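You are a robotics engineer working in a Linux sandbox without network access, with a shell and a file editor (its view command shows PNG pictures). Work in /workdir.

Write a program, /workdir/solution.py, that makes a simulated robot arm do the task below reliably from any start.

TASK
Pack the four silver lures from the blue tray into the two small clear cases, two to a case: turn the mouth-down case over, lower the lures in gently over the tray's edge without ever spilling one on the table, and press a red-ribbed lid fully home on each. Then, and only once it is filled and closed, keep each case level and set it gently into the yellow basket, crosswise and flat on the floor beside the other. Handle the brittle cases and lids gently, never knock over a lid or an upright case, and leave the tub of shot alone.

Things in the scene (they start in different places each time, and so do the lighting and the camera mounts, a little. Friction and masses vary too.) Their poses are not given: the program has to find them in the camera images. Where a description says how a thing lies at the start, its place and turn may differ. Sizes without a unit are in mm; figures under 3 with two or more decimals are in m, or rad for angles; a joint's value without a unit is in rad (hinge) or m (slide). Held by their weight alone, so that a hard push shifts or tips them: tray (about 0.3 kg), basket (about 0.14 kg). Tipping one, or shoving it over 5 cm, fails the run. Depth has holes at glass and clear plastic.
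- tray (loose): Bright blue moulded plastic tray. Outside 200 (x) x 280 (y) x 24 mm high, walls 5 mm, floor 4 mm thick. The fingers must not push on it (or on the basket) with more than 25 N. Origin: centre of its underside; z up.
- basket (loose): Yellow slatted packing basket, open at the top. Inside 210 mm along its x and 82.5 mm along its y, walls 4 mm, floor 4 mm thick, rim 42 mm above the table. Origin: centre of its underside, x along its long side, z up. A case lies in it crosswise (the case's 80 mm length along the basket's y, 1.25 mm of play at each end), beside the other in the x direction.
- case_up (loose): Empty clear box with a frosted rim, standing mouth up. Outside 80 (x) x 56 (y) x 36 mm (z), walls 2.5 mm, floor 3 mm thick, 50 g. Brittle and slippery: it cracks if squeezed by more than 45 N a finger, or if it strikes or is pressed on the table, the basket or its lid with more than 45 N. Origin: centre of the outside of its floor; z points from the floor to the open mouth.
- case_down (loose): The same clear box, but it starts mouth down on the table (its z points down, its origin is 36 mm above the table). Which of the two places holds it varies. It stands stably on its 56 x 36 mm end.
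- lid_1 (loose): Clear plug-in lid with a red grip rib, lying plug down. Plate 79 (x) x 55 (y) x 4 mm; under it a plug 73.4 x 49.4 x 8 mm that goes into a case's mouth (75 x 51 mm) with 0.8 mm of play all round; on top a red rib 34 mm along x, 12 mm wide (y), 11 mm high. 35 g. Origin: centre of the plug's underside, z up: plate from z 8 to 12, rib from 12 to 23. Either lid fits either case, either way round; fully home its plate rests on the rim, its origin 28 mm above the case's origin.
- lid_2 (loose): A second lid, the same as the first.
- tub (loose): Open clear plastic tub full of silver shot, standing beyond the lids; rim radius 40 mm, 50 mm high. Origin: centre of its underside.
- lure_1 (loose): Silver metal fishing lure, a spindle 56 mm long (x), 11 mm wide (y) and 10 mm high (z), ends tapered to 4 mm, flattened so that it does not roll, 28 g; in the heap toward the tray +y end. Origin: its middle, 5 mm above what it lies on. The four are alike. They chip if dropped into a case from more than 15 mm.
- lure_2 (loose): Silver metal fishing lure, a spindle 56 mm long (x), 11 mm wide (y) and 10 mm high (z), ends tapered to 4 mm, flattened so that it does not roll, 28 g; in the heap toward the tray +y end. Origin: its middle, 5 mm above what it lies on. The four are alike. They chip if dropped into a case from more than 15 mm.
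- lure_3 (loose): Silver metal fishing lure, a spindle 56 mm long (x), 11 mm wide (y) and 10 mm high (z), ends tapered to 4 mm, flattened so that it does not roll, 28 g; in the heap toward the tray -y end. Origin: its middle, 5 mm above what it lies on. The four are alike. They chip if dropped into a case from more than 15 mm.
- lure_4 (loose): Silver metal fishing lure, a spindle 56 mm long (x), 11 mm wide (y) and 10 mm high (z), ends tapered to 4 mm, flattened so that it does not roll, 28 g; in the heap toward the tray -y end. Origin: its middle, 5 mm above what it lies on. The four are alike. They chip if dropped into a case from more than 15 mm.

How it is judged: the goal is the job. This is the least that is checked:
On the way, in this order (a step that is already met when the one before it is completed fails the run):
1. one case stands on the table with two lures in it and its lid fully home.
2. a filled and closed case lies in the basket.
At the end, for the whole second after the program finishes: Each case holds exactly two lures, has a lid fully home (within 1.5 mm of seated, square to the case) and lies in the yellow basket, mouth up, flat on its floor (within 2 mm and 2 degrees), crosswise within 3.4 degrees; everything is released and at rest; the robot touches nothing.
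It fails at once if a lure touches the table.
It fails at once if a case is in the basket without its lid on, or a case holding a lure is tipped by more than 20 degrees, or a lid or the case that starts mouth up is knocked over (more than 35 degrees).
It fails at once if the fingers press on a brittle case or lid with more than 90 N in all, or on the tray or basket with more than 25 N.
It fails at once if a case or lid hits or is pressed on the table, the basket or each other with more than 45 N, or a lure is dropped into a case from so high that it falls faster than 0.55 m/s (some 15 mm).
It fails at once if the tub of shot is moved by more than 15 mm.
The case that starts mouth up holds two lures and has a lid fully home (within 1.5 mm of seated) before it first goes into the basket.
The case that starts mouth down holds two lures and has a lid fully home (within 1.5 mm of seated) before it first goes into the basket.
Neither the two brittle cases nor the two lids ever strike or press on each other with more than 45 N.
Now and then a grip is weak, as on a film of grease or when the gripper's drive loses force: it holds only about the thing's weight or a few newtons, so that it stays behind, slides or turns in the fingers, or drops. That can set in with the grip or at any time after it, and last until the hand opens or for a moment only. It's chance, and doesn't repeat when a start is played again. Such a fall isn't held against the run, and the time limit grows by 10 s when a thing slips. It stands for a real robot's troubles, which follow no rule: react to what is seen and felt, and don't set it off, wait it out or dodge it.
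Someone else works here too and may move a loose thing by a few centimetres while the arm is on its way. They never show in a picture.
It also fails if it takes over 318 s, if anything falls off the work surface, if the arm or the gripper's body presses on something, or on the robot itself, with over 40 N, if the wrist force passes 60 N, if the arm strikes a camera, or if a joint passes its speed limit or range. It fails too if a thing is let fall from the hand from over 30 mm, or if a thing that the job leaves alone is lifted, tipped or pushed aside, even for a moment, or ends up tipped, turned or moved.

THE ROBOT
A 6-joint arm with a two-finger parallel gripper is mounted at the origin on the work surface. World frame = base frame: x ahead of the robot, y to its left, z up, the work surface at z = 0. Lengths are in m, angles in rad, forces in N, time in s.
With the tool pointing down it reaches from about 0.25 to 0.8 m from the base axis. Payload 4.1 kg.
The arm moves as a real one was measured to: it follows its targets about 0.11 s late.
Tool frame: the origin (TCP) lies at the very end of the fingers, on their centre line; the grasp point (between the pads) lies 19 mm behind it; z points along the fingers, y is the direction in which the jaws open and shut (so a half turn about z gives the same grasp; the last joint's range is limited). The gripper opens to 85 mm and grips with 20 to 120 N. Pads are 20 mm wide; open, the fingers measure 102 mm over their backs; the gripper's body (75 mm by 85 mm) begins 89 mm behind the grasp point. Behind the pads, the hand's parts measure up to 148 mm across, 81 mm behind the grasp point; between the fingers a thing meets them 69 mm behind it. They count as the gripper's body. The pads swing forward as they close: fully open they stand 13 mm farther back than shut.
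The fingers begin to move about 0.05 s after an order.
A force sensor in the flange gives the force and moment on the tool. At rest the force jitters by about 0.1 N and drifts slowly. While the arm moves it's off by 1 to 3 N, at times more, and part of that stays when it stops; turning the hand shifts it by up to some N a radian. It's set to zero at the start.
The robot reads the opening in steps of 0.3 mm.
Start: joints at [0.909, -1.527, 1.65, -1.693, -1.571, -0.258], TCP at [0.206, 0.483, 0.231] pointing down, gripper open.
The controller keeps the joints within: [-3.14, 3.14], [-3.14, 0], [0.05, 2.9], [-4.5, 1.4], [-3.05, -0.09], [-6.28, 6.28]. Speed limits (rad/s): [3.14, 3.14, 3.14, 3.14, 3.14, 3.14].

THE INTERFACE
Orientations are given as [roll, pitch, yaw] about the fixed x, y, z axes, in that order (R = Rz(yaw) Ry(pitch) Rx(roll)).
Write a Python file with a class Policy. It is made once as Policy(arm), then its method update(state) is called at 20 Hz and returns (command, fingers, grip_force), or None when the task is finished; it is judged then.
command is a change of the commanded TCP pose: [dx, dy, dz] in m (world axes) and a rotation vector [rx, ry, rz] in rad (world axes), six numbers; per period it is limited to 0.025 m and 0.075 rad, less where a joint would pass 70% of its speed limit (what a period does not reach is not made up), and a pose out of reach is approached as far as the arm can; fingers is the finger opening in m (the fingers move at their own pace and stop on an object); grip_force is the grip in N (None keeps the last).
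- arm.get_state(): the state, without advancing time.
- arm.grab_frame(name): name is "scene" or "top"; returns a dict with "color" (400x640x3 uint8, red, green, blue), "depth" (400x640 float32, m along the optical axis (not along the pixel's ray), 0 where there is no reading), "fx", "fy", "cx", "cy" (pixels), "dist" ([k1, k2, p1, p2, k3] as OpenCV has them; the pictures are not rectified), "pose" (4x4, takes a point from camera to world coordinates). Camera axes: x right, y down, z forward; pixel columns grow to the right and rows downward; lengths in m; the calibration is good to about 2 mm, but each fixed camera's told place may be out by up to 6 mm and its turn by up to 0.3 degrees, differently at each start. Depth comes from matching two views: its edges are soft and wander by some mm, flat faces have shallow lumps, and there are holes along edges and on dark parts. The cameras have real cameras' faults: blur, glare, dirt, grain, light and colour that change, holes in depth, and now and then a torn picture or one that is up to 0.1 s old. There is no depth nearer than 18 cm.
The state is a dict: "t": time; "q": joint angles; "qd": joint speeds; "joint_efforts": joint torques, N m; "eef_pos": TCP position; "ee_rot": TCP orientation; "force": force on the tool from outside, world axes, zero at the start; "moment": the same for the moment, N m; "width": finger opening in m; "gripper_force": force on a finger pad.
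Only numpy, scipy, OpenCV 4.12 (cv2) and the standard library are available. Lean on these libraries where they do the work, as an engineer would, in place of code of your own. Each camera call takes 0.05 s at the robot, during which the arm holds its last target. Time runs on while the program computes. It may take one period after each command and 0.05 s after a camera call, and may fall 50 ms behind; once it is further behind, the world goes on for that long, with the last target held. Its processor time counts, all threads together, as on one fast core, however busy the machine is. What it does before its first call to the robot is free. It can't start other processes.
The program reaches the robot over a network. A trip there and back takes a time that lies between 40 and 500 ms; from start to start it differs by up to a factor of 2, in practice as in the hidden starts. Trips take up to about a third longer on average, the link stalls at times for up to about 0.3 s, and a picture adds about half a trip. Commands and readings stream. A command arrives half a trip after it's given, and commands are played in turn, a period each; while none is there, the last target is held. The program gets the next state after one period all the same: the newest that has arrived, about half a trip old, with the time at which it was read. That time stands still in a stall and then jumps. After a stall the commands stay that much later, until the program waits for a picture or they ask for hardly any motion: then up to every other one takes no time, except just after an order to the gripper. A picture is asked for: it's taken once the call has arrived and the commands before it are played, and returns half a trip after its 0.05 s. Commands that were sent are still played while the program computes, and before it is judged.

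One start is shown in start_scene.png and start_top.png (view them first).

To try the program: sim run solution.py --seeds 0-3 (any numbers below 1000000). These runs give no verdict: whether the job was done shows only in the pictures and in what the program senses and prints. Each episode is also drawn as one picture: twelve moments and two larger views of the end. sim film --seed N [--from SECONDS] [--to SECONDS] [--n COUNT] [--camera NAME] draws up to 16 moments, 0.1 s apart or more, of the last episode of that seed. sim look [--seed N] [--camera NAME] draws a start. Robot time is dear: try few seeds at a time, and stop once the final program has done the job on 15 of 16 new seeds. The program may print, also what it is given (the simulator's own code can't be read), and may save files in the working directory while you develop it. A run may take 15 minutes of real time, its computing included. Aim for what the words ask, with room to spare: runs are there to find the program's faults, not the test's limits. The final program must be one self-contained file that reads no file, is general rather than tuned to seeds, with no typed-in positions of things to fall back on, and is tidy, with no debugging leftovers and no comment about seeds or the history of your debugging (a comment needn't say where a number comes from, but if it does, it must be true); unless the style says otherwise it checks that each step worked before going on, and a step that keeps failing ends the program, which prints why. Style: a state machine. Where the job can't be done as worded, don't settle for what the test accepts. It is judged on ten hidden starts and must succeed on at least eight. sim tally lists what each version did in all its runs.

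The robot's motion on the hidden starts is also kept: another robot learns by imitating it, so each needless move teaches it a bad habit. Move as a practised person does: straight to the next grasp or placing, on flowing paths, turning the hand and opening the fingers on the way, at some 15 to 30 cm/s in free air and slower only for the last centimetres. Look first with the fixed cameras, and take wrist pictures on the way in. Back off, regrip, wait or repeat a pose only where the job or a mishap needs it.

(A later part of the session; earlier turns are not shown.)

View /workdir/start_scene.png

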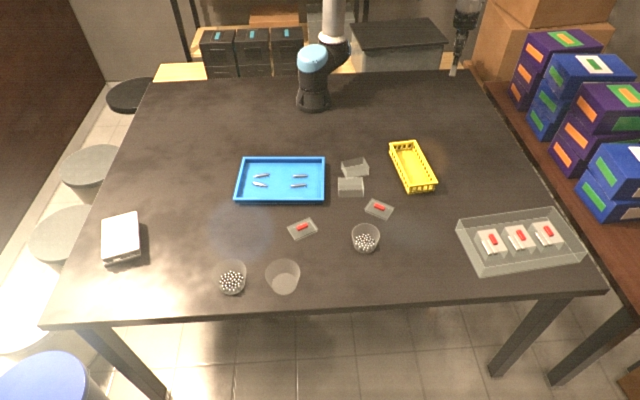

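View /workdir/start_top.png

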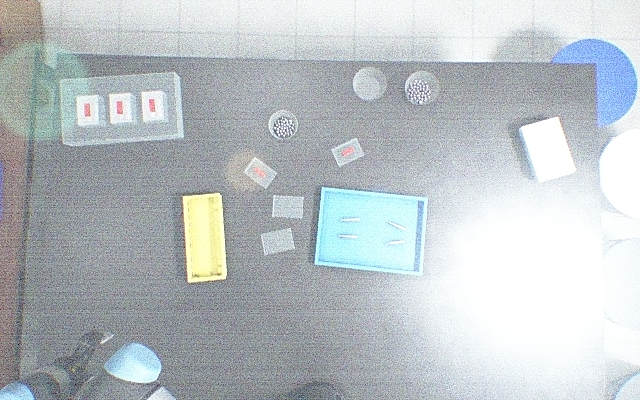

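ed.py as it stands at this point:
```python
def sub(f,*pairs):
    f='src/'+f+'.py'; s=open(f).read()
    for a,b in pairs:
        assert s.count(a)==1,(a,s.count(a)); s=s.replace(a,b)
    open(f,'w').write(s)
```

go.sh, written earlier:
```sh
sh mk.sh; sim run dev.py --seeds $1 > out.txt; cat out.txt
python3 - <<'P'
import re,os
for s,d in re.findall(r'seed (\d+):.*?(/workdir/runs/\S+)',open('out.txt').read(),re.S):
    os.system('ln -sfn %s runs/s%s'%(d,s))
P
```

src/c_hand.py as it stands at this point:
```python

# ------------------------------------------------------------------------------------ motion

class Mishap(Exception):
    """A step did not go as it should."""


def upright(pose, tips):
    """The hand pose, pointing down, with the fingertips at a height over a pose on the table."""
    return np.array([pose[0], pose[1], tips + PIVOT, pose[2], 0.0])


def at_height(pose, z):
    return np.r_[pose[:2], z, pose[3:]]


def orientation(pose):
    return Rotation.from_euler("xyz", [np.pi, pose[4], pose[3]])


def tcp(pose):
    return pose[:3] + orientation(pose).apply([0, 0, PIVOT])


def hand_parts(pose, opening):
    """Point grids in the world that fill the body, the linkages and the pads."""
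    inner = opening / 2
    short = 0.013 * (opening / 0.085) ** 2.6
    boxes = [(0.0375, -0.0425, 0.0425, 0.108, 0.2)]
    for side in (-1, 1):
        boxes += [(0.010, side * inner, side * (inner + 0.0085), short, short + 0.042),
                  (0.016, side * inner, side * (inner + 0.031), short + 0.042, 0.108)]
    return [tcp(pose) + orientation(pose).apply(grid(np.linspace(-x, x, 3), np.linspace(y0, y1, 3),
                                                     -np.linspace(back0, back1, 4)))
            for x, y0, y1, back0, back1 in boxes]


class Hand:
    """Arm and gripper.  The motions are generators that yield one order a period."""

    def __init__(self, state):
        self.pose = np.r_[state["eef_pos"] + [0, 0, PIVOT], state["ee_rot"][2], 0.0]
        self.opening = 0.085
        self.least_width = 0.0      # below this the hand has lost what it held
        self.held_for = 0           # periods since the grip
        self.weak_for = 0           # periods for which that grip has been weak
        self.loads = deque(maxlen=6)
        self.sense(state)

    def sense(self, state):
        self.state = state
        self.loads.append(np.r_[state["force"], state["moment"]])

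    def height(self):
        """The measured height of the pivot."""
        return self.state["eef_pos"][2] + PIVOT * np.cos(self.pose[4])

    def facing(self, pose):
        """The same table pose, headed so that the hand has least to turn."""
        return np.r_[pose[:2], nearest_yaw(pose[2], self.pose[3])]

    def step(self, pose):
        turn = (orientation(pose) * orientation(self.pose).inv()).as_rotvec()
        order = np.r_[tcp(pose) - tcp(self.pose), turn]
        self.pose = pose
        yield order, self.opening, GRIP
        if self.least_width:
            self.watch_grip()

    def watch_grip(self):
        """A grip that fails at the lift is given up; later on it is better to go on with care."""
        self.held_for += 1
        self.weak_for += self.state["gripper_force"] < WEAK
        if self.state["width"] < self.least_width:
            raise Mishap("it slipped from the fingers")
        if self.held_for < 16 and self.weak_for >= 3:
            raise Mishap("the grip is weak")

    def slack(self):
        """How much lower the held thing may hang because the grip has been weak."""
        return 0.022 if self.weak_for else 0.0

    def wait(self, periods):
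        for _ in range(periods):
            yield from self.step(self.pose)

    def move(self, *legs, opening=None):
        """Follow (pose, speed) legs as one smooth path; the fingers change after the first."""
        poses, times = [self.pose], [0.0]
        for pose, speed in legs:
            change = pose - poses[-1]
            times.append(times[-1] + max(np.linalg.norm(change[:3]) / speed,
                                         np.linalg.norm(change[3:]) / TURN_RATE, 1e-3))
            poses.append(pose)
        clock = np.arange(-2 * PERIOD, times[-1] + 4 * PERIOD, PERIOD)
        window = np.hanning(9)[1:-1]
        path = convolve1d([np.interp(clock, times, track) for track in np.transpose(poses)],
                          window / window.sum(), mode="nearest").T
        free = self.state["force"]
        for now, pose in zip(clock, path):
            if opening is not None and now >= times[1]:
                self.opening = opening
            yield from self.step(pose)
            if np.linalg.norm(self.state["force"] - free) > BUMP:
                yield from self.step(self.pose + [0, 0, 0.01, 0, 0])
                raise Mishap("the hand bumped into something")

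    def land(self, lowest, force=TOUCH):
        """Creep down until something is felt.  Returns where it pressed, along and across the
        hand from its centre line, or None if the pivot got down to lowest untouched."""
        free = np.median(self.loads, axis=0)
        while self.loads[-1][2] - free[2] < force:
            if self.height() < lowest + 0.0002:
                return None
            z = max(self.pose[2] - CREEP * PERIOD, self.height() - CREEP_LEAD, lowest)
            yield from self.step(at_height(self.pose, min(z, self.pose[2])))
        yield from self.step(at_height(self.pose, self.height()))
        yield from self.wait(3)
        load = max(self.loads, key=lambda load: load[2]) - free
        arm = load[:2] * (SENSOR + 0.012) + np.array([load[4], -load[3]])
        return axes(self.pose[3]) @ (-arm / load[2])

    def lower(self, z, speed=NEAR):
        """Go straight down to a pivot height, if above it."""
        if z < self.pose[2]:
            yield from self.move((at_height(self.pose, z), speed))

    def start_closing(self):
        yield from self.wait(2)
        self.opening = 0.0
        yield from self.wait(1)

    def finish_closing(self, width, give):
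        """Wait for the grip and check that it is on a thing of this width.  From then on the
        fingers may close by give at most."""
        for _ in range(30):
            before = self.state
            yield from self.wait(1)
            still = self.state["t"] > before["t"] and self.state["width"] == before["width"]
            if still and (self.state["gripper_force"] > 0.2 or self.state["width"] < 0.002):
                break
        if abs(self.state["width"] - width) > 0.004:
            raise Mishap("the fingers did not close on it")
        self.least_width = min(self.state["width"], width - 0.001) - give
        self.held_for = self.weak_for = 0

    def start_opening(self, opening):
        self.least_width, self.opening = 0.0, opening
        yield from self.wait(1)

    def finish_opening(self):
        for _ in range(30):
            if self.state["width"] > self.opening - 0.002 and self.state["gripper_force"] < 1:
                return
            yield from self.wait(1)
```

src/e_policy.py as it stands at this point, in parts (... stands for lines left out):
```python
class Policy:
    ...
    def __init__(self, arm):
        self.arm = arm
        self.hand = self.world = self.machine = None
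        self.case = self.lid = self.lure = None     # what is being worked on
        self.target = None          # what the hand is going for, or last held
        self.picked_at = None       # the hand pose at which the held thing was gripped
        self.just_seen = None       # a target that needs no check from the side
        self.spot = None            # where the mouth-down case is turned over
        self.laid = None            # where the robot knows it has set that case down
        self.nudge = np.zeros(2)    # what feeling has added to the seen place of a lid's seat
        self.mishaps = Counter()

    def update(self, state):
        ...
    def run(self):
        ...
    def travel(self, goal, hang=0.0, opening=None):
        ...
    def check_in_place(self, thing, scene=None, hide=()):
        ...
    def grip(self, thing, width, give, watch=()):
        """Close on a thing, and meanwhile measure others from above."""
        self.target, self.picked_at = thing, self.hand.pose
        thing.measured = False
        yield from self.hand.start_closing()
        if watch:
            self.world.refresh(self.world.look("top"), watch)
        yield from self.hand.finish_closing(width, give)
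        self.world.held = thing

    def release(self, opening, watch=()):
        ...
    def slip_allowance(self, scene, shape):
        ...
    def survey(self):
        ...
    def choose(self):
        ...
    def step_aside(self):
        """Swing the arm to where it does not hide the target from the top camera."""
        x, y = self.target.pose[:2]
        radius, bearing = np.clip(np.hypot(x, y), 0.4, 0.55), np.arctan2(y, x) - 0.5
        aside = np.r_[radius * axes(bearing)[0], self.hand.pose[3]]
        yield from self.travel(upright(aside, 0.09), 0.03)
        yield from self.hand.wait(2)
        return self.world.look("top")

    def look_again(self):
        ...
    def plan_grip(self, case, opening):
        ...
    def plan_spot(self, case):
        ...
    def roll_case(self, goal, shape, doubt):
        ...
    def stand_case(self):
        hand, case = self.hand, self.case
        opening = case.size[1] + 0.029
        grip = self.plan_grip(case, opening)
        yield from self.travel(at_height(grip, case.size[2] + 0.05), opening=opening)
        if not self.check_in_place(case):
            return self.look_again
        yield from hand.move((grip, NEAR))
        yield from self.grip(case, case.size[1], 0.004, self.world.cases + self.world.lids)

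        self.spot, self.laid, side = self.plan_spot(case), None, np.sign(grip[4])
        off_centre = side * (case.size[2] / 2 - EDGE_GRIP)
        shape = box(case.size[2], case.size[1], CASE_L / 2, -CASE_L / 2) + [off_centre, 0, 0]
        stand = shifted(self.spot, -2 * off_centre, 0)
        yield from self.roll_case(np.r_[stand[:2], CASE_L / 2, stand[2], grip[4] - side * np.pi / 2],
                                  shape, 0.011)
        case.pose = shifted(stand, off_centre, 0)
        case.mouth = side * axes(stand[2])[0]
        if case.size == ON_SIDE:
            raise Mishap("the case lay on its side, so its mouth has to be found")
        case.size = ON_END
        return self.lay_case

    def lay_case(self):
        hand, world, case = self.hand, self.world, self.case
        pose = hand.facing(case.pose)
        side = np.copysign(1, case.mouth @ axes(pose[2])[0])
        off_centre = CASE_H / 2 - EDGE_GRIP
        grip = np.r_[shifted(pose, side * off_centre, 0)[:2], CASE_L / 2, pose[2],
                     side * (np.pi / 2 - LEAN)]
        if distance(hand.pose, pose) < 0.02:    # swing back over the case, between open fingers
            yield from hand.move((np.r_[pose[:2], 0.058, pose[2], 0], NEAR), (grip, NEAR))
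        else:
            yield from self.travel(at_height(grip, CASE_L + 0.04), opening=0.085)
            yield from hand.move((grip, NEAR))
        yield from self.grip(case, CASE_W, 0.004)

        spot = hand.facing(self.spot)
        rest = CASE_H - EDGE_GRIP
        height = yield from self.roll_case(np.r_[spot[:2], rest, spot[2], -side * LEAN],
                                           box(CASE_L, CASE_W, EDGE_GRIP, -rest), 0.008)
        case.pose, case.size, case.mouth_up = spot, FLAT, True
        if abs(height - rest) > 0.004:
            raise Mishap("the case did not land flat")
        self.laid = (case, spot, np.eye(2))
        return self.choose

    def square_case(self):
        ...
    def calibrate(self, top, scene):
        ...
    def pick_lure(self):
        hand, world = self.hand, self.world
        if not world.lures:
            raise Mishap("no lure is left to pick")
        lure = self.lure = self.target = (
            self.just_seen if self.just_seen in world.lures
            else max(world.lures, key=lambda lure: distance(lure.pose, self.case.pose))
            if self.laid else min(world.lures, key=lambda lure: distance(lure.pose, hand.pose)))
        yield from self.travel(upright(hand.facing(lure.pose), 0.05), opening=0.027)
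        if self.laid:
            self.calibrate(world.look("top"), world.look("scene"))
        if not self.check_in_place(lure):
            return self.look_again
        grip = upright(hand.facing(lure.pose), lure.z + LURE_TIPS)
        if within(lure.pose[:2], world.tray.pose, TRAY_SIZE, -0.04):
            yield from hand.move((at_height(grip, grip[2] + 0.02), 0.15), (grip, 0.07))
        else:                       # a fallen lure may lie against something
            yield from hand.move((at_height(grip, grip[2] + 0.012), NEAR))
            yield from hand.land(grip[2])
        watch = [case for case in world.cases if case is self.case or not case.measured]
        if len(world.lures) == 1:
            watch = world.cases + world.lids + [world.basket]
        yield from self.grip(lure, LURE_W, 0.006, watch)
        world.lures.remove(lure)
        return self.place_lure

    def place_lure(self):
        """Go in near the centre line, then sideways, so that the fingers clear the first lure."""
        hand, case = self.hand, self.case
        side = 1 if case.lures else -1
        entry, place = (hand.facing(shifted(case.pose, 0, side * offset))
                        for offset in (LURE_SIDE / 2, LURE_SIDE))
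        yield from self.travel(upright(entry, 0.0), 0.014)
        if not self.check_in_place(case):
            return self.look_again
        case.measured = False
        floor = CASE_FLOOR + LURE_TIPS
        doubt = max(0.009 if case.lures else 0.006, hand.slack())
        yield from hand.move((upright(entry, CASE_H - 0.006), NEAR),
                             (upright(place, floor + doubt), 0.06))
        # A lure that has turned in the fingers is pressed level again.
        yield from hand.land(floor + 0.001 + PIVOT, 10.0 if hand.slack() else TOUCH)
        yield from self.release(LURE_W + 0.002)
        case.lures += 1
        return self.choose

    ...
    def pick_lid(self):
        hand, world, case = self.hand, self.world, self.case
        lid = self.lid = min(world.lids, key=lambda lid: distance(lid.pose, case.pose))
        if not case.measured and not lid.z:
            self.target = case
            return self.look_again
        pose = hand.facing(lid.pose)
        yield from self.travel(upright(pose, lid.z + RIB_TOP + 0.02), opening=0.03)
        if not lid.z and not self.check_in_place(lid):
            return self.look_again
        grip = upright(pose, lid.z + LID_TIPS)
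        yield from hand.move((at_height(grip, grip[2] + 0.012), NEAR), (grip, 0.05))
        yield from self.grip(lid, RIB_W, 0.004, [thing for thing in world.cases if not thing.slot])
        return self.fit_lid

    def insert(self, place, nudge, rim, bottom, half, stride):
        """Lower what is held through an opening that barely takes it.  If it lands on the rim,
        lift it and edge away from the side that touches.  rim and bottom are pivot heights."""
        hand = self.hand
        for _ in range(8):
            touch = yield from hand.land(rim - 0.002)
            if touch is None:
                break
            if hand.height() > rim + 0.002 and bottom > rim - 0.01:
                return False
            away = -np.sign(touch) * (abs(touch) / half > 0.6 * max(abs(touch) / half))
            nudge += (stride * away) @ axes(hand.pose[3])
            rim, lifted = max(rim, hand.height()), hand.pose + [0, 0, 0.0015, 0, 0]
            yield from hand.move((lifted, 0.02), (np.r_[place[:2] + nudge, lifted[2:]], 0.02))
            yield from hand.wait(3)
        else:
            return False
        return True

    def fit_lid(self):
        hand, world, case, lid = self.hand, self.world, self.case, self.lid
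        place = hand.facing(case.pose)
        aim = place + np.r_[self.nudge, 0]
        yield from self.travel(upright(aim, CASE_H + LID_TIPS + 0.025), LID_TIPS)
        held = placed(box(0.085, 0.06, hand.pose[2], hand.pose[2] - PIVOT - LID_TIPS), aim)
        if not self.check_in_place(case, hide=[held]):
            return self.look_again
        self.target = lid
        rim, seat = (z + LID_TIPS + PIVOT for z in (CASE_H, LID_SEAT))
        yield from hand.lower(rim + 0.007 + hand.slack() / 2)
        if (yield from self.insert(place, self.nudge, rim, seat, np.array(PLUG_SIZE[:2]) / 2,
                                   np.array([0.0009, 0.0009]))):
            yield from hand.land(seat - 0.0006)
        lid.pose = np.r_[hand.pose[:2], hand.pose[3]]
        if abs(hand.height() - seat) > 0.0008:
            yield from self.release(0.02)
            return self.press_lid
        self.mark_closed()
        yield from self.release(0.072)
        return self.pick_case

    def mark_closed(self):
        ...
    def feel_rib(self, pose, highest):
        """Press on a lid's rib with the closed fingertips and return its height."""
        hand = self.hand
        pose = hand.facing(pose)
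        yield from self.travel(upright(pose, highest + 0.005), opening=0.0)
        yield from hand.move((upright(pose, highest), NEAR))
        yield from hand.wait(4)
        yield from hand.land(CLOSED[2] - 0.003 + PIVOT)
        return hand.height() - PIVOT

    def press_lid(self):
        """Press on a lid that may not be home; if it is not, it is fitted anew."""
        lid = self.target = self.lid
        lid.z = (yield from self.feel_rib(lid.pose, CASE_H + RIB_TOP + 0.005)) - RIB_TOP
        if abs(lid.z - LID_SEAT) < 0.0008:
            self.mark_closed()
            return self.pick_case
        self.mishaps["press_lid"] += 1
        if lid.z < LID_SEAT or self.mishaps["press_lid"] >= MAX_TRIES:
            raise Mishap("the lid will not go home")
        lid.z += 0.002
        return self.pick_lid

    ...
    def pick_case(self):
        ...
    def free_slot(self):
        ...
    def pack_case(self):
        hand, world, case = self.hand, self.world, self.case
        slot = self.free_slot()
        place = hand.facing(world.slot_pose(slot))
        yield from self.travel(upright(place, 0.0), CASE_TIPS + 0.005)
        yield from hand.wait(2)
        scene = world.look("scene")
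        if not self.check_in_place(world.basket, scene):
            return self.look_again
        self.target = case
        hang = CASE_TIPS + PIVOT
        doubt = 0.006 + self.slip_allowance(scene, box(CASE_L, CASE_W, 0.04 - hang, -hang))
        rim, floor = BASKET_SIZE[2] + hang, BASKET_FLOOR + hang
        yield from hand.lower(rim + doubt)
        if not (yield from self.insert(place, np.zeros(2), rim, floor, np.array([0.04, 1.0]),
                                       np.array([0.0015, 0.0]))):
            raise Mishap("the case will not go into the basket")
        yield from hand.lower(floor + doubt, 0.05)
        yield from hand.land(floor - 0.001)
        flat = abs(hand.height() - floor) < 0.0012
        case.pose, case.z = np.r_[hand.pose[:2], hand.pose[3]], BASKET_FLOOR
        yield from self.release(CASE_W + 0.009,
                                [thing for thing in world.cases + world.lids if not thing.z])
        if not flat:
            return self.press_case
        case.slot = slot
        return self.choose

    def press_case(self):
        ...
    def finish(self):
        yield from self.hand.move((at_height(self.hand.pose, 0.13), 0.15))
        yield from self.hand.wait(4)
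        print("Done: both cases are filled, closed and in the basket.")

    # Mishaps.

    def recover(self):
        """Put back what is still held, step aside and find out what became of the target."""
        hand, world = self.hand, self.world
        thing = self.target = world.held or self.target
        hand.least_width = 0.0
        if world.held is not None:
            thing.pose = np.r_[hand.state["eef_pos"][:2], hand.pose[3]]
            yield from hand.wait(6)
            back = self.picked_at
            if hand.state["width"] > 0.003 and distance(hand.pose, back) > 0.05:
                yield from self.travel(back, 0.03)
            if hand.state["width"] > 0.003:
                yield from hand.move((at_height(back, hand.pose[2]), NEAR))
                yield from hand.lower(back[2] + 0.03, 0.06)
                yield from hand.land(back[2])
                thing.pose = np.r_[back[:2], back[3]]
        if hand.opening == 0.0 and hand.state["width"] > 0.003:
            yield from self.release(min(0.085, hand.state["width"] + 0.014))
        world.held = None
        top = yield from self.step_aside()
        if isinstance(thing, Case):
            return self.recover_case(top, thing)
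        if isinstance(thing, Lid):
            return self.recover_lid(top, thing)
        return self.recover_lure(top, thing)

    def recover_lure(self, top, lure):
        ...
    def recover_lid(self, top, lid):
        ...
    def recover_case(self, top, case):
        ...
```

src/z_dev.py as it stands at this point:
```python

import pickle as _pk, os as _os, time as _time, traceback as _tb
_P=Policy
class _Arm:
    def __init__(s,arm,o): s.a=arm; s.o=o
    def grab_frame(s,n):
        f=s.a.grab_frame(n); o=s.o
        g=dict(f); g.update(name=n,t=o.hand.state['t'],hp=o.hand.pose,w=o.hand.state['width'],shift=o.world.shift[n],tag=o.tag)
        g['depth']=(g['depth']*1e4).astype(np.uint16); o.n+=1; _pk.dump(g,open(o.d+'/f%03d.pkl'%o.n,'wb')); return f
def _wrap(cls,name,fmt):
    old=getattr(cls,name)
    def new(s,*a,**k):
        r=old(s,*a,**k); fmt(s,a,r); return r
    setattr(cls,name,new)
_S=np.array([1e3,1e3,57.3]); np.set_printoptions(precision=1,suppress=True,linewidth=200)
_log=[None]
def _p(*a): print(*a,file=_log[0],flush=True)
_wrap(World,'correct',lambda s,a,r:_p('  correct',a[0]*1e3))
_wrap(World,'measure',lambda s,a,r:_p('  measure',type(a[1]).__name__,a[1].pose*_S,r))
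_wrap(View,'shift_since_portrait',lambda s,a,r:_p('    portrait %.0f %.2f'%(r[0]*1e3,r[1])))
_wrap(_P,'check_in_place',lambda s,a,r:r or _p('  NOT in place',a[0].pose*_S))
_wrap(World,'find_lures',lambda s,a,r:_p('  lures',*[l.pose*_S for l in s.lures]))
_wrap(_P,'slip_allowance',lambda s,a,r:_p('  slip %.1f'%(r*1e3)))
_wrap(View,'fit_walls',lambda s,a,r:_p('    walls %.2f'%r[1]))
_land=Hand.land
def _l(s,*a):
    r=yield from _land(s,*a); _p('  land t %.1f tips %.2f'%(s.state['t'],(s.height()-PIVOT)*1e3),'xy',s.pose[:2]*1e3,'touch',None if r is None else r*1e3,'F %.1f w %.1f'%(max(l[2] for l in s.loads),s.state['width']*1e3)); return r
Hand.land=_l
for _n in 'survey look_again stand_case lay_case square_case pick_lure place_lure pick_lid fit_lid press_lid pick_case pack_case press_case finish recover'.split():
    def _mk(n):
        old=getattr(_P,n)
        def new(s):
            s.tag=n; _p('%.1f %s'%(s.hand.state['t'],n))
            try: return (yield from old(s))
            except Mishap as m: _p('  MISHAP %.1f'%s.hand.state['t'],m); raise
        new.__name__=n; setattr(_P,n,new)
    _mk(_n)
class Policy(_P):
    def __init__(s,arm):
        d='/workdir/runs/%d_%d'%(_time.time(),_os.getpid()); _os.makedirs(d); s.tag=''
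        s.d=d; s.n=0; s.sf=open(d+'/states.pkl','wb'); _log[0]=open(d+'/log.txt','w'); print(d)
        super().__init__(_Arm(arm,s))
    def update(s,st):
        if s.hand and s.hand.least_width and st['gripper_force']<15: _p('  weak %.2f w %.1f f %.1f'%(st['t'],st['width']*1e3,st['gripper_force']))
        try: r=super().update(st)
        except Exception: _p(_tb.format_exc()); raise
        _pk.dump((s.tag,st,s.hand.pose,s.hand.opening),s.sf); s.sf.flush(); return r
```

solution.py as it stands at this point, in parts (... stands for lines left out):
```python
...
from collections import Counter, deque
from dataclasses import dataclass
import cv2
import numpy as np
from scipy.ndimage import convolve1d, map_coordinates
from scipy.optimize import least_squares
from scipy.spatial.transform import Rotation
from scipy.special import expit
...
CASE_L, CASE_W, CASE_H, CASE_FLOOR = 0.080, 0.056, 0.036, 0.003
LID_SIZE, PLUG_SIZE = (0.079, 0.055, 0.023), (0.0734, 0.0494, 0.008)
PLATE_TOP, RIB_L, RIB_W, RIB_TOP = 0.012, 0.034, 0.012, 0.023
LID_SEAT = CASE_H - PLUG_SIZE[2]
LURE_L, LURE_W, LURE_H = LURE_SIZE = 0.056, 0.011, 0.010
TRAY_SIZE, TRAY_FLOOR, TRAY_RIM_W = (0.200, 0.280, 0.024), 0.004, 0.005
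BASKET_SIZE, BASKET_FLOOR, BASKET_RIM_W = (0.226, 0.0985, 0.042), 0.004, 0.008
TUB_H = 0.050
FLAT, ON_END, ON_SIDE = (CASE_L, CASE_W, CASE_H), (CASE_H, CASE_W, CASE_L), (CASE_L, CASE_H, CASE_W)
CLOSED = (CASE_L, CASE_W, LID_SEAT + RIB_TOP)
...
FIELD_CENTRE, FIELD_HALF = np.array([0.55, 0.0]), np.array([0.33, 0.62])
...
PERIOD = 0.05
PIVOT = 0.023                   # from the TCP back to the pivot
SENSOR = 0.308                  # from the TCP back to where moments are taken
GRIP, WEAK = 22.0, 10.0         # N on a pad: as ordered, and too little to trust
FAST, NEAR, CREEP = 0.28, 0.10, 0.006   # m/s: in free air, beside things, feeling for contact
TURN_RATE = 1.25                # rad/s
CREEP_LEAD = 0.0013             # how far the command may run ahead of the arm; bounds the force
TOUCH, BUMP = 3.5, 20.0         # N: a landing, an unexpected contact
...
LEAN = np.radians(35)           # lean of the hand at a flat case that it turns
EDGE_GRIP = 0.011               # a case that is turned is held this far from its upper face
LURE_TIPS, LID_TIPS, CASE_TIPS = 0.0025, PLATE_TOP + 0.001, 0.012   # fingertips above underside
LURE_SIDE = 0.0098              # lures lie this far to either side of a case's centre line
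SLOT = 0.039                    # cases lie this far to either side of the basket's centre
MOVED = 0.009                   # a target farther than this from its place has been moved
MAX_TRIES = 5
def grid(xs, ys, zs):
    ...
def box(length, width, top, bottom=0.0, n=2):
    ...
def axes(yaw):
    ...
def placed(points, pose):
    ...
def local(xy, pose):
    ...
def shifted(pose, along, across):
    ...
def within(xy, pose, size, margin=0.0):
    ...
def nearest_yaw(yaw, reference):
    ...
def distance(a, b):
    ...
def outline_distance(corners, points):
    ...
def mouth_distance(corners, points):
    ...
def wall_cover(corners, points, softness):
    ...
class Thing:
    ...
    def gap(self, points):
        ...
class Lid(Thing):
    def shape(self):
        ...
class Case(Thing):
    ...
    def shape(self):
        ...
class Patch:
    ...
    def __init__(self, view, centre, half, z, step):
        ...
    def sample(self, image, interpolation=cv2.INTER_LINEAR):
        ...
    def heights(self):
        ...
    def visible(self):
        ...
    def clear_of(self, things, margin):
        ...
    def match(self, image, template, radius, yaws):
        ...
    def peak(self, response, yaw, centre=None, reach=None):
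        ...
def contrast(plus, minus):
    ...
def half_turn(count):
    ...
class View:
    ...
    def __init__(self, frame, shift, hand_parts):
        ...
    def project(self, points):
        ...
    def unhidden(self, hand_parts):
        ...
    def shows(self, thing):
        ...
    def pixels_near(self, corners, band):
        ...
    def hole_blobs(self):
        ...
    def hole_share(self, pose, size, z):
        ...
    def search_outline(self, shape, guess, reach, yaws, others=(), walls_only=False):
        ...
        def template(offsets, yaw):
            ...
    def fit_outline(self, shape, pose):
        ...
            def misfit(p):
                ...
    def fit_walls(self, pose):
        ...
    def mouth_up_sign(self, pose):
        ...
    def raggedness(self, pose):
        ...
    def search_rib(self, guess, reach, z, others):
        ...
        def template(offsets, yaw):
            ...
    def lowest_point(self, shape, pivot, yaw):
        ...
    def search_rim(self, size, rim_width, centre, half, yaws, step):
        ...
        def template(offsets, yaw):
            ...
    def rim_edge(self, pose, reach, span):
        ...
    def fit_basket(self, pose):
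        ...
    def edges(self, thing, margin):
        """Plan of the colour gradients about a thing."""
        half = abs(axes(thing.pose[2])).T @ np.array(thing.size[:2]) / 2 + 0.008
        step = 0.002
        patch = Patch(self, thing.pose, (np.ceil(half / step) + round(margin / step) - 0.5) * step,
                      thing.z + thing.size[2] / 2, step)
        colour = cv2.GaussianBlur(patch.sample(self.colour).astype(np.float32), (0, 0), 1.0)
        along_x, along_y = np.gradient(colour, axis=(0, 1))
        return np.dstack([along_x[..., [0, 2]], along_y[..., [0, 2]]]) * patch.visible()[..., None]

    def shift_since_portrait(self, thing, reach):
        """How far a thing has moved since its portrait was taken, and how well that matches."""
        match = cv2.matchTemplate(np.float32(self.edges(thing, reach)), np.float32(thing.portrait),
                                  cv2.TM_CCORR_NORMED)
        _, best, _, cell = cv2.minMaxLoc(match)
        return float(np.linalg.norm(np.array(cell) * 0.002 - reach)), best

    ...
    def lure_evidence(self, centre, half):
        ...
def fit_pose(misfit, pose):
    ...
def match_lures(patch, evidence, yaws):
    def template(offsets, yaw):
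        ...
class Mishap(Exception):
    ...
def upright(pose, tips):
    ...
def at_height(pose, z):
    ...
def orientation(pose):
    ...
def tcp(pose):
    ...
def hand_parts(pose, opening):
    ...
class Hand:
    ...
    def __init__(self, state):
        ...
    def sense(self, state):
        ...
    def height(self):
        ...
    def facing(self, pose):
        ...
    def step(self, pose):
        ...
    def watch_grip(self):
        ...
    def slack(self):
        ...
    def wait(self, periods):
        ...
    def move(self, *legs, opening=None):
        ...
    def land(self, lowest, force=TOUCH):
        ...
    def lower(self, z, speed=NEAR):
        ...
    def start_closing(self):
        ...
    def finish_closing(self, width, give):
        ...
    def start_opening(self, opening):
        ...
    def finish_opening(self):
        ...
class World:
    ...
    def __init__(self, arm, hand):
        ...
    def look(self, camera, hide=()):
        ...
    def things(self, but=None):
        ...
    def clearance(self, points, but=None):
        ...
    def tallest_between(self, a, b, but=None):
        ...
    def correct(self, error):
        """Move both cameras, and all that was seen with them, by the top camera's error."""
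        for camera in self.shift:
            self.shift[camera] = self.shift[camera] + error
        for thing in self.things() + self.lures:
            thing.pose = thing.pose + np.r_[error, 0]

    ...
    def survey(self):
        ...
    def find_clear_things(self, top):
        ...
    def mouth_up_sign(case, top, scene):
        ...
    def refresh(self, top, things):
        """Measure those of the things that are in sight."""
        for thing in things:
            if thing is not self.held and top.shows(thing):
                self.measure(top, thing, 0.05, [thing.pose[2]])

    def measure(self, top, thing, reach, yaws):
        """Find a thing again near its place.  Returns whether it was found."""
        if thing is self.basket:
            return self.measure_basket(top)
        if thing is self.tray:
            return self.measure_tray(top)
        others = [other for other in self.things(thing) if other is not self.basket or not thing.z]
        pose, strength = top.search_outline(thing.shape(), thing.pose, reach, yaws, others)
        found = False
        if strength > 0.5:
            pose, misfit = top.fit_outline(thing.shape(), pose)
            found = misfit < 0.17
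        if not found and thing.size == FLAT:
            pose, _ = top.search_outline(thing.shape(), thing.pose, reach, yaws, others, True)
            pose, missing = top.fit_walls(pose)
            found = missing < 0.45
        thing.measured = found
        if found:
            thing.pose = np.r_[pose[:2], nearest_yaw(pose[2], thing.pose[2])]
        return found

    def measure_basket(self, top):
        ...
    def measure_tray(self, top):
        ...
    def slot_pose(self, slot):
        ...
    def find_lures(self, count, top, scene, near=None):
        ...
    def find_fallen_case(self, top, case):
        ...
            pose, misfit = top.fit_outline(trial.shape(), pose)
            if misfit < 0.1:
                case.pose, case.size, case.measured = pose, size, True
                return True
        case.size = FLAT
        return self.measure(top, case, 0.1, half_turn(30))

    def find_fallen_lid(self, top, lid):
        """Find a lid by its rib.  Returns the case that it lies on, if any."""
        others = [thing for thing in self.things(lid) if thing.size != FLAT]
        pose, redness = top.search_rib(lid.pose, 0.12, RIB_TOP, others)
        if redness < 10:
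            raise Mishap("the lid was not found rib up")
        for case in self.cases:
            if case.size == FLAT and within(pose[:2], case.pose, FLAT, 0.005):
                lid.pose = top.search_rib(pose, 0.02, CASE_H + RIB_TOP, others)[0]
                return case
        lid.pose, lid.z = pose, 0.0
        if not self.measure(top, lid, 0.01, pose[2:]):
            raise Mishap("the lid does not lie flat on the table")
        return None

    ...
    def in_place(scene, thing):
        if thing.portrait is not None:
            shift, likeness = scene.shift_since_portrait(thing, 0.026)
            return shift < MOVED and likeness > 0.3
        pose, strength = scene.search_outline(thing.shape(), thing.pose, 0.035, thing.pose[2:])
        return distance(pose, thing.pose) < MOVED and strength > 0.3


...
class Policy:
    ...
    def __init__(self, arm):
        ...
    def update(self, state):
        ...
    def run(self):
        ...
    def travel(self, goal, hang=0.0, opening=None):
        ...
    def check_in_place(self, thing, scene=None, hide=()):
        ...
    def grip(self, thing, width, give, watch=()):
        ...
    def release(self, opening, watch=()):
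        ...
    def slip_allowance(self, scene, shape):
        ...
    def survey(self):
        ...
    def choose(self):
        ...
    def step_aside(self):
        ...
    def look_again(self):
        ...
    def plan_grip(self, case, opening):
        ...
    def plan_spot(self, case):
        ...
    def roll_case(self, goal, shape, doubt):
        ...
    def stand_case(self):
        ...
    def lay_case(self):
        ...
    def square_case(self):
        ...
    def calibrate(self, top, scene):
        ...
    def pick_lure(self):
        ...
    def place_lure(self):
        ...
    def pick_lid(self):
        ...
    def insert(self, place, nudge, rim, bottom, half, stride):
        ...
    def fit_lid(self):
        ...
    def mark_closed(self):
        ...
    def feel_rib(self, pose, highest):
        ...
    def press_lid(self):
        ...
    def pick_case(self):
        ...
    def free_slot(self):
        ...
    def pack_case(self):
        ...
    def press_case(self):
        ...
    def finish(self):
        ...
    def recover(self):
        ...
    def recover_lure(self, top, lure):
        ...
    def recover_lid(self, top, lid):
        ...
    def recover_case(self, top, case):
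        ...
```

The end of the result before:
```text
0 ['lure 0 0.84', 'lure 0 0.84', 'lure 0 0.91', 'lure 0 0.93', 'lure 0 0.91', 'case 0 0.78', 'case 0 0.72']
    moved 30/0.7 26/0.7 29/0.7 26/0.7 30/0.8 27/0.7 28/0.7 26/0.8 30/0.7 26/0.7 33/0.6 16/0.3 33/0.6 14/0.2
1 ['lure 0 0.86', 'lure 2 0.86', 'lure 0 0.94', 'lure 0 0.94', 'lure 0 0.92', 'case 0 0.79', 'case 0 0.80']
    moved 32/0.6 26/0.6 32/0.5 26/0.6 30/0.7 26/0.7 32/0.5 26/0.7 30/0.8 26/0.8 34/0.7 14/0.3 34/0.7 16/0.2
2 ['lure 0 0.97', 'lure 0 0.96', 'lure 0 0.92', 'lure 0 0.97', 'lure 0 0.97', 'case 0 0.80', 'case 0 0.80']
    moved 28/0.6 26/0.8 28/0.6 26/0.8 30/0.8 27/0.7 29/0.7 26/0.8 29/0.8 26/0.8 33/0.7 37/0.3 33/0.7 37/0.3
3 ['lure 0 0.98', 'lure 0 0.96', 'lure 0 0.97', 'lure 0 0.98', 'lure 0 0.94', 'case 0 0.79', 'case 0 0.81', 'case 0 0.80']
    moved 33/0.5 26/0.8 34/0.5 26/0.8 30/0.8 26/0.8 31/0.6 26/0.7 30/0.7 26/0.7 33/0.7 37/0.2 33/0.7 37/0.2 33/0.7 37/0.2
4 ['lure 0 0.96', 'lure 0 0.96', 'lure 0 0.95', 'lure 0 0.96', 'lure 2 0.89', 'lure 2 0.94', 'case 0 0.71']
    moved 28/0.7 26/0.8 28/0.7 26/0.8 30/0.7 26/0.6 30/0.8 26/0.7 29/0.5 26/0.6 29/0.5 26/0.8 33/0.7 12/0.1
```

```bash
cd /workdir; python3 - <<'E'
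from ed import sub
sub('b_geom',("        return float(np.linalg.norm(np.array(cell) * 0.002 - reach)), best","        return 0.002 * float(np.linalg.norm(cell[::-1] - (np.array(match.shape) - 1) / 2)), best"),
('''        step = 0.002
        patch = Patch(self, thing.pose, (np.ceil(half / step) + round(margin / step) - 0.5) * step,
                      thing.z + thing.size[2] / 2, step)
''','''        patch = Patch(self, thing.pose, half + margin, thing.z + thing.size[2] / 2, 0.002)
'''))
sub('d_world',("likeness > 0.3","likeness > 0.4"))
s=open('src/c_hand.py').read()
a=s.index("    def land("); b=s.index("    def lower(")
s=s[:a]+'''    def land(self, lowest, force=TOUCH):
        """Creep down until something is felt or the pivot is at lowest.  Returns whether felt."""
        free = np.median(self.loads, axis=0)[2]
        while self.loads[-1][2] - free < force:
            if self.height() < lowest + 0.0002:
                return False
            z = max(self.pose[2] - CREEP * PERIOD, self.height() - CREEP_LEAD, lowest)
            yield from self.step(at_height(self.pose, min(z, self.pose[2])))
        yield from self.step(at_height(self.pose, self.height()))
        yield from self.wait(3)
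        return True

    def probe(self):
        """After a landing: press a little and lift off.  Returns where the load was, along and
        across the hand from its centre line."""
        means = []
        for rise in (-0.0004, 0.002):
            yield from self.step(self.pose + [0, 0, rise, 0, 0])
            yield from self.wait(12)
            means.append(np.mean(self.loads, axis=0))
        load = means[0] - means[1]
        turning = load[:2] * (SENSOR + 0.012) + np.array([load[4], -load[3]])
        return axes(self.pose[3]) @ (-turning / max(load[2], 1.0))

'''+s[b:]
open('src/c_hand.py','w').write(s)

s=open('src/e_policy.py').read()
a=s.index("    def insert("); b=s.index("    def fit_lid(")
s=s[:a]+'''    def insert(self, place, nudge, rim, half, stride):
        """Lower what is held into an opening that barely takes it.  If it lands on the rim (at
        that pivot height), edge away from the side that touches, adding to nudge."""
        hand = self.hand
        for _ in range(8):
            if not (yield from hand.land(rim - 0.002)):
                return True
            touch = (yield from hand.probe()) / half
            away = -np.sign(touch) * (abs(touch) > 0.6 * abs(touch).max())
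            nudge += (stride * away) @ axes(hand.pose[3])
            yield from hand.move((np.r_[place[:2] + nudge, hand.pose[2:]], 0.02))
        return False

'''+s[b:]
a=s.index("    def recover(self)")
s=s[:a]+'''    def put_down(self, thing):
        """Set down by feel whatever is still between the fingers: where it was picked up, unless
        the fingers have caught something else on the way."""
        hand, back = self.hand, self.picked_at
        thing.pose = np.r_[hand.state["eef_pos"][:2], hand.pose[3]]
        yield from hand.wait(6)
        if hand.state["width"] < 0.003:
            return
        if distance(hand.pose, back) > 0.05:
            if hand.state["width"] < self.picked_width - 0.002:
                yield from hand.land(hand.pose[2] - 0.03)
                return
            yield from self.travel(back, 0.03)
        yield from hand.move((at_height(back, hand.pose[2]), NEAR))
        yield from hand.lower(back[2] + 0.03, 0.06)
        yield from hand.land(back[2])
        thing.pose = np.r_[back[:2], back[3]]

    def recover(self):
        """Free the hand, step aside and find out what became of the target."""
        hand, world = self.hand, self.world
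        thing = self.target = world.held or self.target
        hand.least_width, world.held = 0.0, None
        if thing is self.held_last and hand.opening == 0.0:
            yield from self.put_down(thing)
        if hand.opening == 0.0 and hand.state["width"] > 0.003:
            yield from self.release(min(0.085, hand.state["width"] + 0.004 + thing.size[1] / 6))
        top = yield from self.step_aside()
        if isinstance(thing, Case):
            return self.recover_case(top, thing)
        if isinstance(thing, Lid):
            return self.recover_lid(top, thing)
        return self.recover_lure(top, thing)

    def recover_lure(self, top, lure):
        """A lure that is neither in the tray nor on the table has fallen into the case below."""
        world = self.world
        world.refresh(top, world.cases + world.lids + [world.basket, world.tray])
        missing = 4 - sum(case.lures for case in world.cases)
        if missing:
            world.find_lures(missing, top, world.look("scene"), lure.pose)
        if len(world.lures) < missing:
            case = min(world.cases, key=lambda case: distance(case.pose, lure.pose))
            if distance(case.pose, lure.pose) > 0.06 or case.lures == 2:
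                raise Mishap("a lure is lost")
            case.lures += 1
        return self.choose

    def recover_lid(self, top, lid):
        self.world.refresh(top, [case for case in self.world.cases if not case.slot])
        case = self.world.find_fallen_lid(top, lid)
        if case is None:
            return self.choose
        self.case, self.lid = case, lid
        return self.press_lid

    def recover_case(self, top, case):
        world, self.case = self.world, case
        if case.size == CLOSED:
            world.find_fallen_closed_case(top, case)
            if case.z:
                return self.press_case
            case.size, self.lid = FLAT, Lid(case.pose, LID_SIZE)
            world.lids.append(self.lid)
            return self.press_lid
        if case.lures:
            found = world.measure(top, case, 0.1, half_turn(30))
        else:
            found = world.find_fallen_case(top, case)
            case.mouth_up = (case.size == FLAT
                             and world.mouth_up_sign(case, top, world.look("scene")) > 0)
        if not found:
            raise Mishap("the case was not found")
        return self.choose
'''
s=s.replace('''        hand.least_width, world.held = 0.0, None
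        if thing is self.held_last and hand.opening == 0.0:
            yield from self.put_down(thing)
''','''        hand.least_width = 0.0
        if world.held is not None:
            yield from self.put_down(thing)
            world.held = None
''')
open('src/e_policy.py','w').write(s)
sub('e_policy',
("self.nudge, rim, seat, np.array(PLUG_SIZE[:2]) / 2,\n                                   np.array([0.0009, 0.0009])))","self.nudge, rim, np.array(PLUG_SIZE[:2]) / 2, 0.0009))"),
("np.zeros(2), rim, floor, np.array([0.04, 1.0]),\n                                       np.array([0.0015, 0.0])))","np.zeros(2), rim, (CASE_L / 2, np.inf), 0.0015))"),
("        self.just_seen = None  ","        self.picked_width = 0.0\n        self.just_seen = None  "),
("self.target, self.picked_at = thing, self.hand.pose","self.target, self.picked_at, self.picked_width = thing, self.hand.pose, width"),
('''        x, y = self.target.pose[:2]
        radius, bearing = np.clip(np.hypot(x, y), 0.4, 0.55), np.arctan2(y, x) - 0.5
''','''        things = [self.target] + (self.world.lures if self.target.size == LURE_SIZE else [])
        radius = np.clip(np.linalg.norm(self.target.pose[:2]), 0.4, 0.55)
        bearing = min(np.arctan2(thing.pose[1], thing.pose[0]) for thing in things) - 0.45
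'''),
('''        yield from self.roll_case(np.r_[stand[:2], CASE_L / 2, stand[2], grip[4] - side * np.pi / 2],
                                  shape, 0.011)
        case.pose = shifted(stand, off_centre, 0)
        case.mouth = side * axes(stand[2])[0]
''','''        case.mouth = side * axes(stand[2])[0]
        height = yield from self.roll_case(
            np.r_[stand[:2], CASE_L / 2, stand[2], grip[4] - side * np.pi / 2], shape, 0.011)
        error = side * (CASE_L / 2 - height)    # how far off its middle the case was gripped
        if not hand.weak_for and abs(error) < 0.012:
            self.world.correct(error * axes(grip[3])[0])
        case.pose = shifted(stand, off_centre, 0)
'''),
('''        if abs(height - rest) > 0.004:
            raise Mishap("the case did not land flat")
        self.laid = (case, spot, np.eye(2))
''','''        if height > rest + 0.012:
            raise Mishap("the case did not land flat")
        # If the case has slid or turned in the fingers, only its place across them is known.
        across = axes(spot[2])[1]
        exact = not hand.weak_for and -0.002 < height - rest < 0.005
        self.laid = (case, spot, np.eye(2) if exact else np.outer(across, across))
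'''),
('''        lure = self.lure = self.target = (
            self.just_seen if self.just_seen in world.lures
            else max(world.lures, key=lambda lure: distance(lure.pose, self.case.pose))
            if self.laid else min(world.lures, key=lambda lure: distance(lure.pose, hand.pose)))
''','''        lures = sorted(world.lures, key=lambda lure: distance(lure.pose, hand.pose))
        if self.just_seen in lures:
            lure = self.just_seen
        else:                       # from the farthest lure the arm does not hide the turned case
            lure = lures[-1 if self.laid else 0]
        self.lure = self.target = lure
'''),
("doubt = max(0.009 if","doubt = max(0.011 if"),
("        lid = self.lid = min(world.lids, key=lambda lid: distance(lid.pose, case.pose))\n",
'''        lid = self.lid = min(world.lids, key=lambda lid: (
            not lid.z, distance(hand.pose, lid.pose) + distance(lid.pose, case.pose)))
'''),
("        return hand.height() - PIVOT\n","        return hand.height() - PIVOT + 0.0004   # the fingertips sink in a little\n"),
("abs(lid.z - LID_SEAT) < 0.0008","abs(lid.z - LID_SEAT) < 0.001"),
("        yield from self.travel(upright(pose, highest + 0.005), opening=0.0)\n        yield from hand.move((upright(pose, highest), NEAR))\n        yield from hand.wait(4)\n",
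 "        yield from self.travel(upright(pose, highest + 0.005))\n        hand.opening = 0.0\n        yield from hand.move((upright(pose, highest), NEAR))\n        yield from hand.wait(6)\n"),
)
sub('d_world',('''    def find_fallen_lid(''','''    def find_fallen_closed_case(self, top, case):
        """Find a closed case by its rib, in the basket or on the table."""
        others = [thing for thing in self.things(case) if thing is not self.basket]
        case.pose, redness = top.search_rib(case.pose, 0.1, CLOSED[2], others)
        case.z = BASKET_FLOOR * within(case.pose[:2], self.basket.pose, BASKET_SIZE)
        if redness < 10 or not (case.z or self.measure(top, case, 0.01, case.pose[2:])):
            raise Mishap("the closed case was not found upright")

    def find_fallen_lid('''),
("        others = [other for other in self.things(thing) if other is not self.basket or not thing.z]\n","        others = self.things(thing)\n"),
("for thing in self.things() + self.lures:","for thing in self.cases + self.lids + self.lures + self.others + [self.tray, self.basket]:"),
("            if thing is not self.held and top.shows(thing):","            if thing is not self.held and not thing.z and top.shows(thing):"))
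sub('z_dev',("'touch',None if r is None else r*1e3,","'touch',r,"),("Hand.land=_l\n","Hand.land=_l\n_probe=Hand.probe\ndef _pr(s):\n    r=yield from _probe(s); _p('  probe',r*1e3); return r\nHand.probe=_pr\n"))
E
cat > show.sh <<'E'
for s in $*; do echo == $s; grep -v -e 'measure.*True' -e 'walls 0.[012]' -e 'portrait [0-4] 0.[6-9]' -e '^[0-9.]* p[il][ac]*[a-z]*_lure' -e 'tips 6.[567].*False' -e 'tips [45][267].[0-9]* .*False' runs/s$s/log.txt | awk '/weak [0-9]/{n++; if(n>2)next} !/weak [0-9]/{n=0} 1' | cut -c1-150; done
E
time sh go.sh 4-7 | grep -v -e printed -e drawn; sh show.sh 4 5 6 7
```

```text
seed 4: ran (83.68 s, 0.28 s of it while the program computed)
  peaks (forces smoothed over 0.04 s; joint_speed as a share of its limit): {'wrist_N': 8.45, 'joint_speed': 0.4}
    /workdir/runs/1799221315_23649
    Done: both cases are filled, closed and in the basket.
seed 5: ran (129.35 s, 0.22 s of it while the program computed)
  peaks (forces smoothed over 0.04 s; joint_speed as a share of its limit): {'wrist_N': 13.85, 'joint_speed': 0.45}
    /workdir/runs/1799221315_23651
    37.8 s, place_lure: the grip is weak
    Done: both cases are filled, closed and in the basket.
seed 6: ran (106.03 s, 0.28 s of it while the program computed)
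  peaks (forces smoothed over 0.04 s; joint_speed as a share of its limit): {'wrist_N': 15.15, 'joint_speed': 0.4}
    /workdir/runs/1799221315_23652
    41.0 s, place_lure: the grip is weak
    Done: both cases are filled, closed and in the basket.
seed 7: ran (80.98 s, 0.24 s of it while the program computed)
  peaks (forces smoothed over 0.04 s; joint_speed as a share of its limit): {'wrist_N': 12.59, 'joint_speed': 0.51}
    /workdir/runs/1799221315_23656
    Done: both cases are filled, closed and in the basket.
4 run
== 4
0.0 survey
  lures [ 485. -343.   70.] [ 527. -357.   80.] [ 523. -221.   70.] [ 563. -235.   90.]
  correct [-2.7 -1.3]
0.6 stand_case
  slip 0.0
  land t 9.2 tips 19.01 xy [577.2 113.7] touch True F 9.1 w 55.0
  correct [1.  1.8]
9.4 lay_case
  slip 0.0
  land t 16.1 tips 2.41 xy [580. 100.] touch True F 8.0 w 55.0
  correct [ 3.5 -3. ]
48.7 pick_lid
51.5 fit_lid
  land t 56.2 tips 41.14 xy [580. 100.] touch True F 8.4 w 10.0
56.8 pick_case
57.9 pack_case
  slip 0.0
  land t 63.7 tips 16.36 xy [615.3 264.4] touch True F 7.7 w 54.5
63.9 pick_lid
67.4 fit_lid
  land t 72.8 tips 41.16 xy [544.4 -30.3] touch True F 9.4 w 10.0
73.3 pick_case
74.3 pack_case
  slip 0.0
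  land t 81.0 tips 16.33 xy [534.6 271.6] touch True F 8.0 w 54.7
81.2 finish
== 5
0.0 survey
  lures [ 602. -120.  100.] [ 644. -250.   90.] [ 600. -248.  100.] [ 638. -114.   90.]
  correct [-0.9 -1.8]
0.5 stand_case
  weak 6.23 w 55.8 f 6.0
  weak 6.28 w 55.8 f 3.7
  slip 9.3
  land t 10.1 tips 23.30 xy [442.8 -26.3] touch True F 4.9 w 54.7
10.4 lay_case
  slip 0.0
  land t 17.1 tips 2.58 xy [440. -40.] touch True F 13.0 w 55.0
  correct [1.8 1. ]
  weak 37.66 w 10.8 f 1.1
  weak 37.71 w 10.8 f 1.1
  MISHAP 37.8 the grip is weak
37.8 recover
  lures [ 601.9 -248.8  100. ] [ 637.9 -114.8   90. ]
56.2 pick_lid
59.1 fit_lid
  land t 63.2 tips 49.12 xy [432. 217.] touch True F 14.0 w 10.0
  probe [-0.7  1.4]
  land t 65.5 tips 49.13 xy [432.8 216.7] touch True F 13.9 w 10.0
  probe [-4.2 -6.9]
  land t 67.8 tips 49.11 xy [432. 217.] touch True F 12.4 w 10.0
  probe [-6.5 -2.9]
  land t 70.2 tips 48.69 xy [431.4 218.1] touch True F 6.2 w 10.0
  probe [14.9 23.2]
  land t 72.5 tips 49.13 xy [432.3 217.8] touch True F 13.9 w 10.0
  probe [  6.5 -26.2]
  land t 74.8 tips 48.14 xy [431.4 218.1] touch True F 7.6 w 10.0
  probe [ 30.8 -20.6]
  land t 77.2 tips 48.52 xy [430.3 217.5] touch True F 5.5 w 10.0
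  probe [ 37.4 -26.4]
  land t 79.5 tips 48.88 xy [429.1 216.9] touch True F 9.3 w 10.0
  probe [ 3.1 14.5]
81.4 press_lid
  land t 85.1 tips 50.60 xy [430.  216.7] touch True F 12.9 w 0.0
85.1 pick_case
87.6 pack_case
  slip 2.0
  land t 91.7 tips 51.99 xy [488.9 413.9] touch False F -0.8 w 54.7
  land t 94.3 tips 16.29 xy [488.9 413.9] touch True F 8.1 w 54.7
94.5 pick_lid
97.5 fit_lid
  land t 102.2 tips 48.48 xy [440.4 -40.1] touch True F 7.8 w 10.0
  probe [59.6 30. ]
  land t 104.5 tips 49.02 xy [441.1 -41.2] touch True F 11.4 w 10.0
  probe [-13.  -13.2]
  land t 107.0 tips 48.59 xy [440.4 -40.1] touch True F 7.0 w 10.0
  probe [35.9 22.9]
  land t 109.4 tips 48.82 xy [441.1 -41.2] touch True F 14.4 w 10.0
  probe [ 3.5 22.6]
  land t 111.7 tips 49.09 xy [442.  -41.4] touch True F 11.5 w 10.0
  probe [ 17.3 -50.9]
  land t 114.1 tips 48.57 xy [441.1 -41.2] touch True F 7.4 w 10.0
  probe [50.3 -6.4]
  land t 117.9 tips 41.21 xy [440.9 -42.1] touch True F 13.0 w 10.0
118.5 pick_case
119.5 pack_case
  slip 0.0
  land t 126.6 tips 16.31 xy [408.5 423.2] touch True F 8.8 w 54.7
126.8 finish
== 6
0.0 survey
  lures [ 543. -190.   80.] [ 529. -312.   80.] [ 501. -188.   70.] [ 489. -310.  100.]
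  correct [0.9 0. ]
0.6 stand_case
  slip 0.0
  land t 9.8 tips 16.06 xy [517.2 -33.7] touch True F 19.1 w 55.0
  correct [-0.4  0.8]
10.2 lay_case
  slip 2.0
  land t 17.9 tips 3.01 xy [520. -20.] touch True F 16.8 w 55.0
  correct [0.4 1.2]
  land t 36.6 tips 6.48 xy [574.7 300.1] touch False F 0.1 w 8.7
  weak 40.88 w 10.8 f 1.1
  weak 40.93 w 10.8 f 1.1
  MISHAP 41.0 the grip is weak
41.0 recover
  lures [ 500.8 -185.9   70. ] [ 490.8 -309.9  100. ]
58.0 pick_lid
60.7 fit_lid
  land t 65.8 tips 41.17 xy [584.3 302.1] touch True F 8.3 w 10.0
66.4 pick_case
67.4 pack_case
  slip 0.0
  land t 73.3 tips 16.42 xy [587.1 464.8] touch True F 6.6 w 54.5
73.6 pick_lid
77.4 fit_lid
  land t 82.5 tips 41.17 xy [520. -20.] touch True F 10.8 w 10.0
83.0 pick_case
84.1 pack_case
  weak 84.80 w 55.8 f 3.8
  slip 9.3
  land t 94.2 tips 19.89 xy [506.2 468.2] touch True F 10.1 w 54.0
94.4 press_case
  land t 103.8 tips 54.55 xy [506.2 468.2] touch True F 7.5 w 0.0
103.8 finish
== 7
0.0 survey
  lures [ 593. -112.   90.] [ 639. -118.   70.] [ 581. -234.   80.] [ 623. -240.   80.]
  correct [-2.7  2.3]
0.5 stand_case
  slip 2.0
  land t 9.4 tips 17.95 xy [562.8  46.3] touch True F 14.0 w 55.0
  correct [ 0.1 -0.9]
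9.7 lay_case
  slip 2.0
  land t 16.9 tips 3.88 xy [560.  60.] touch True F 13.4 w 55.0
  correct [0.1 0.8]
    portrait 0 1.00
46.5 pick_lid
48.9 fit_lid
  land t 54.1 tips 41.23 xy [455.2  14.2] touch True F 13.1 w 10.0
54.7 pick_case
55.8 pack_case
  slip 0.0
  land t 62.2 tips 16.24 xy [473.6 290.7] touch True F 10.9 w 54.7
62.5 pick_lid
65.4 fit_lid
  land t 70.4 tips 41.19 xy [560.  60.] touch True F 8.9 w 10.0
70.9 pick_case
71.9 pack_case
  slip 0.0
  land t 78.3 tips 16.35 xy [554.3 296.8] touch True F 7.9 w 54.7
78.5 finish

real	3m11.604s
user	0m0.114s
sys	0m0.071s
```

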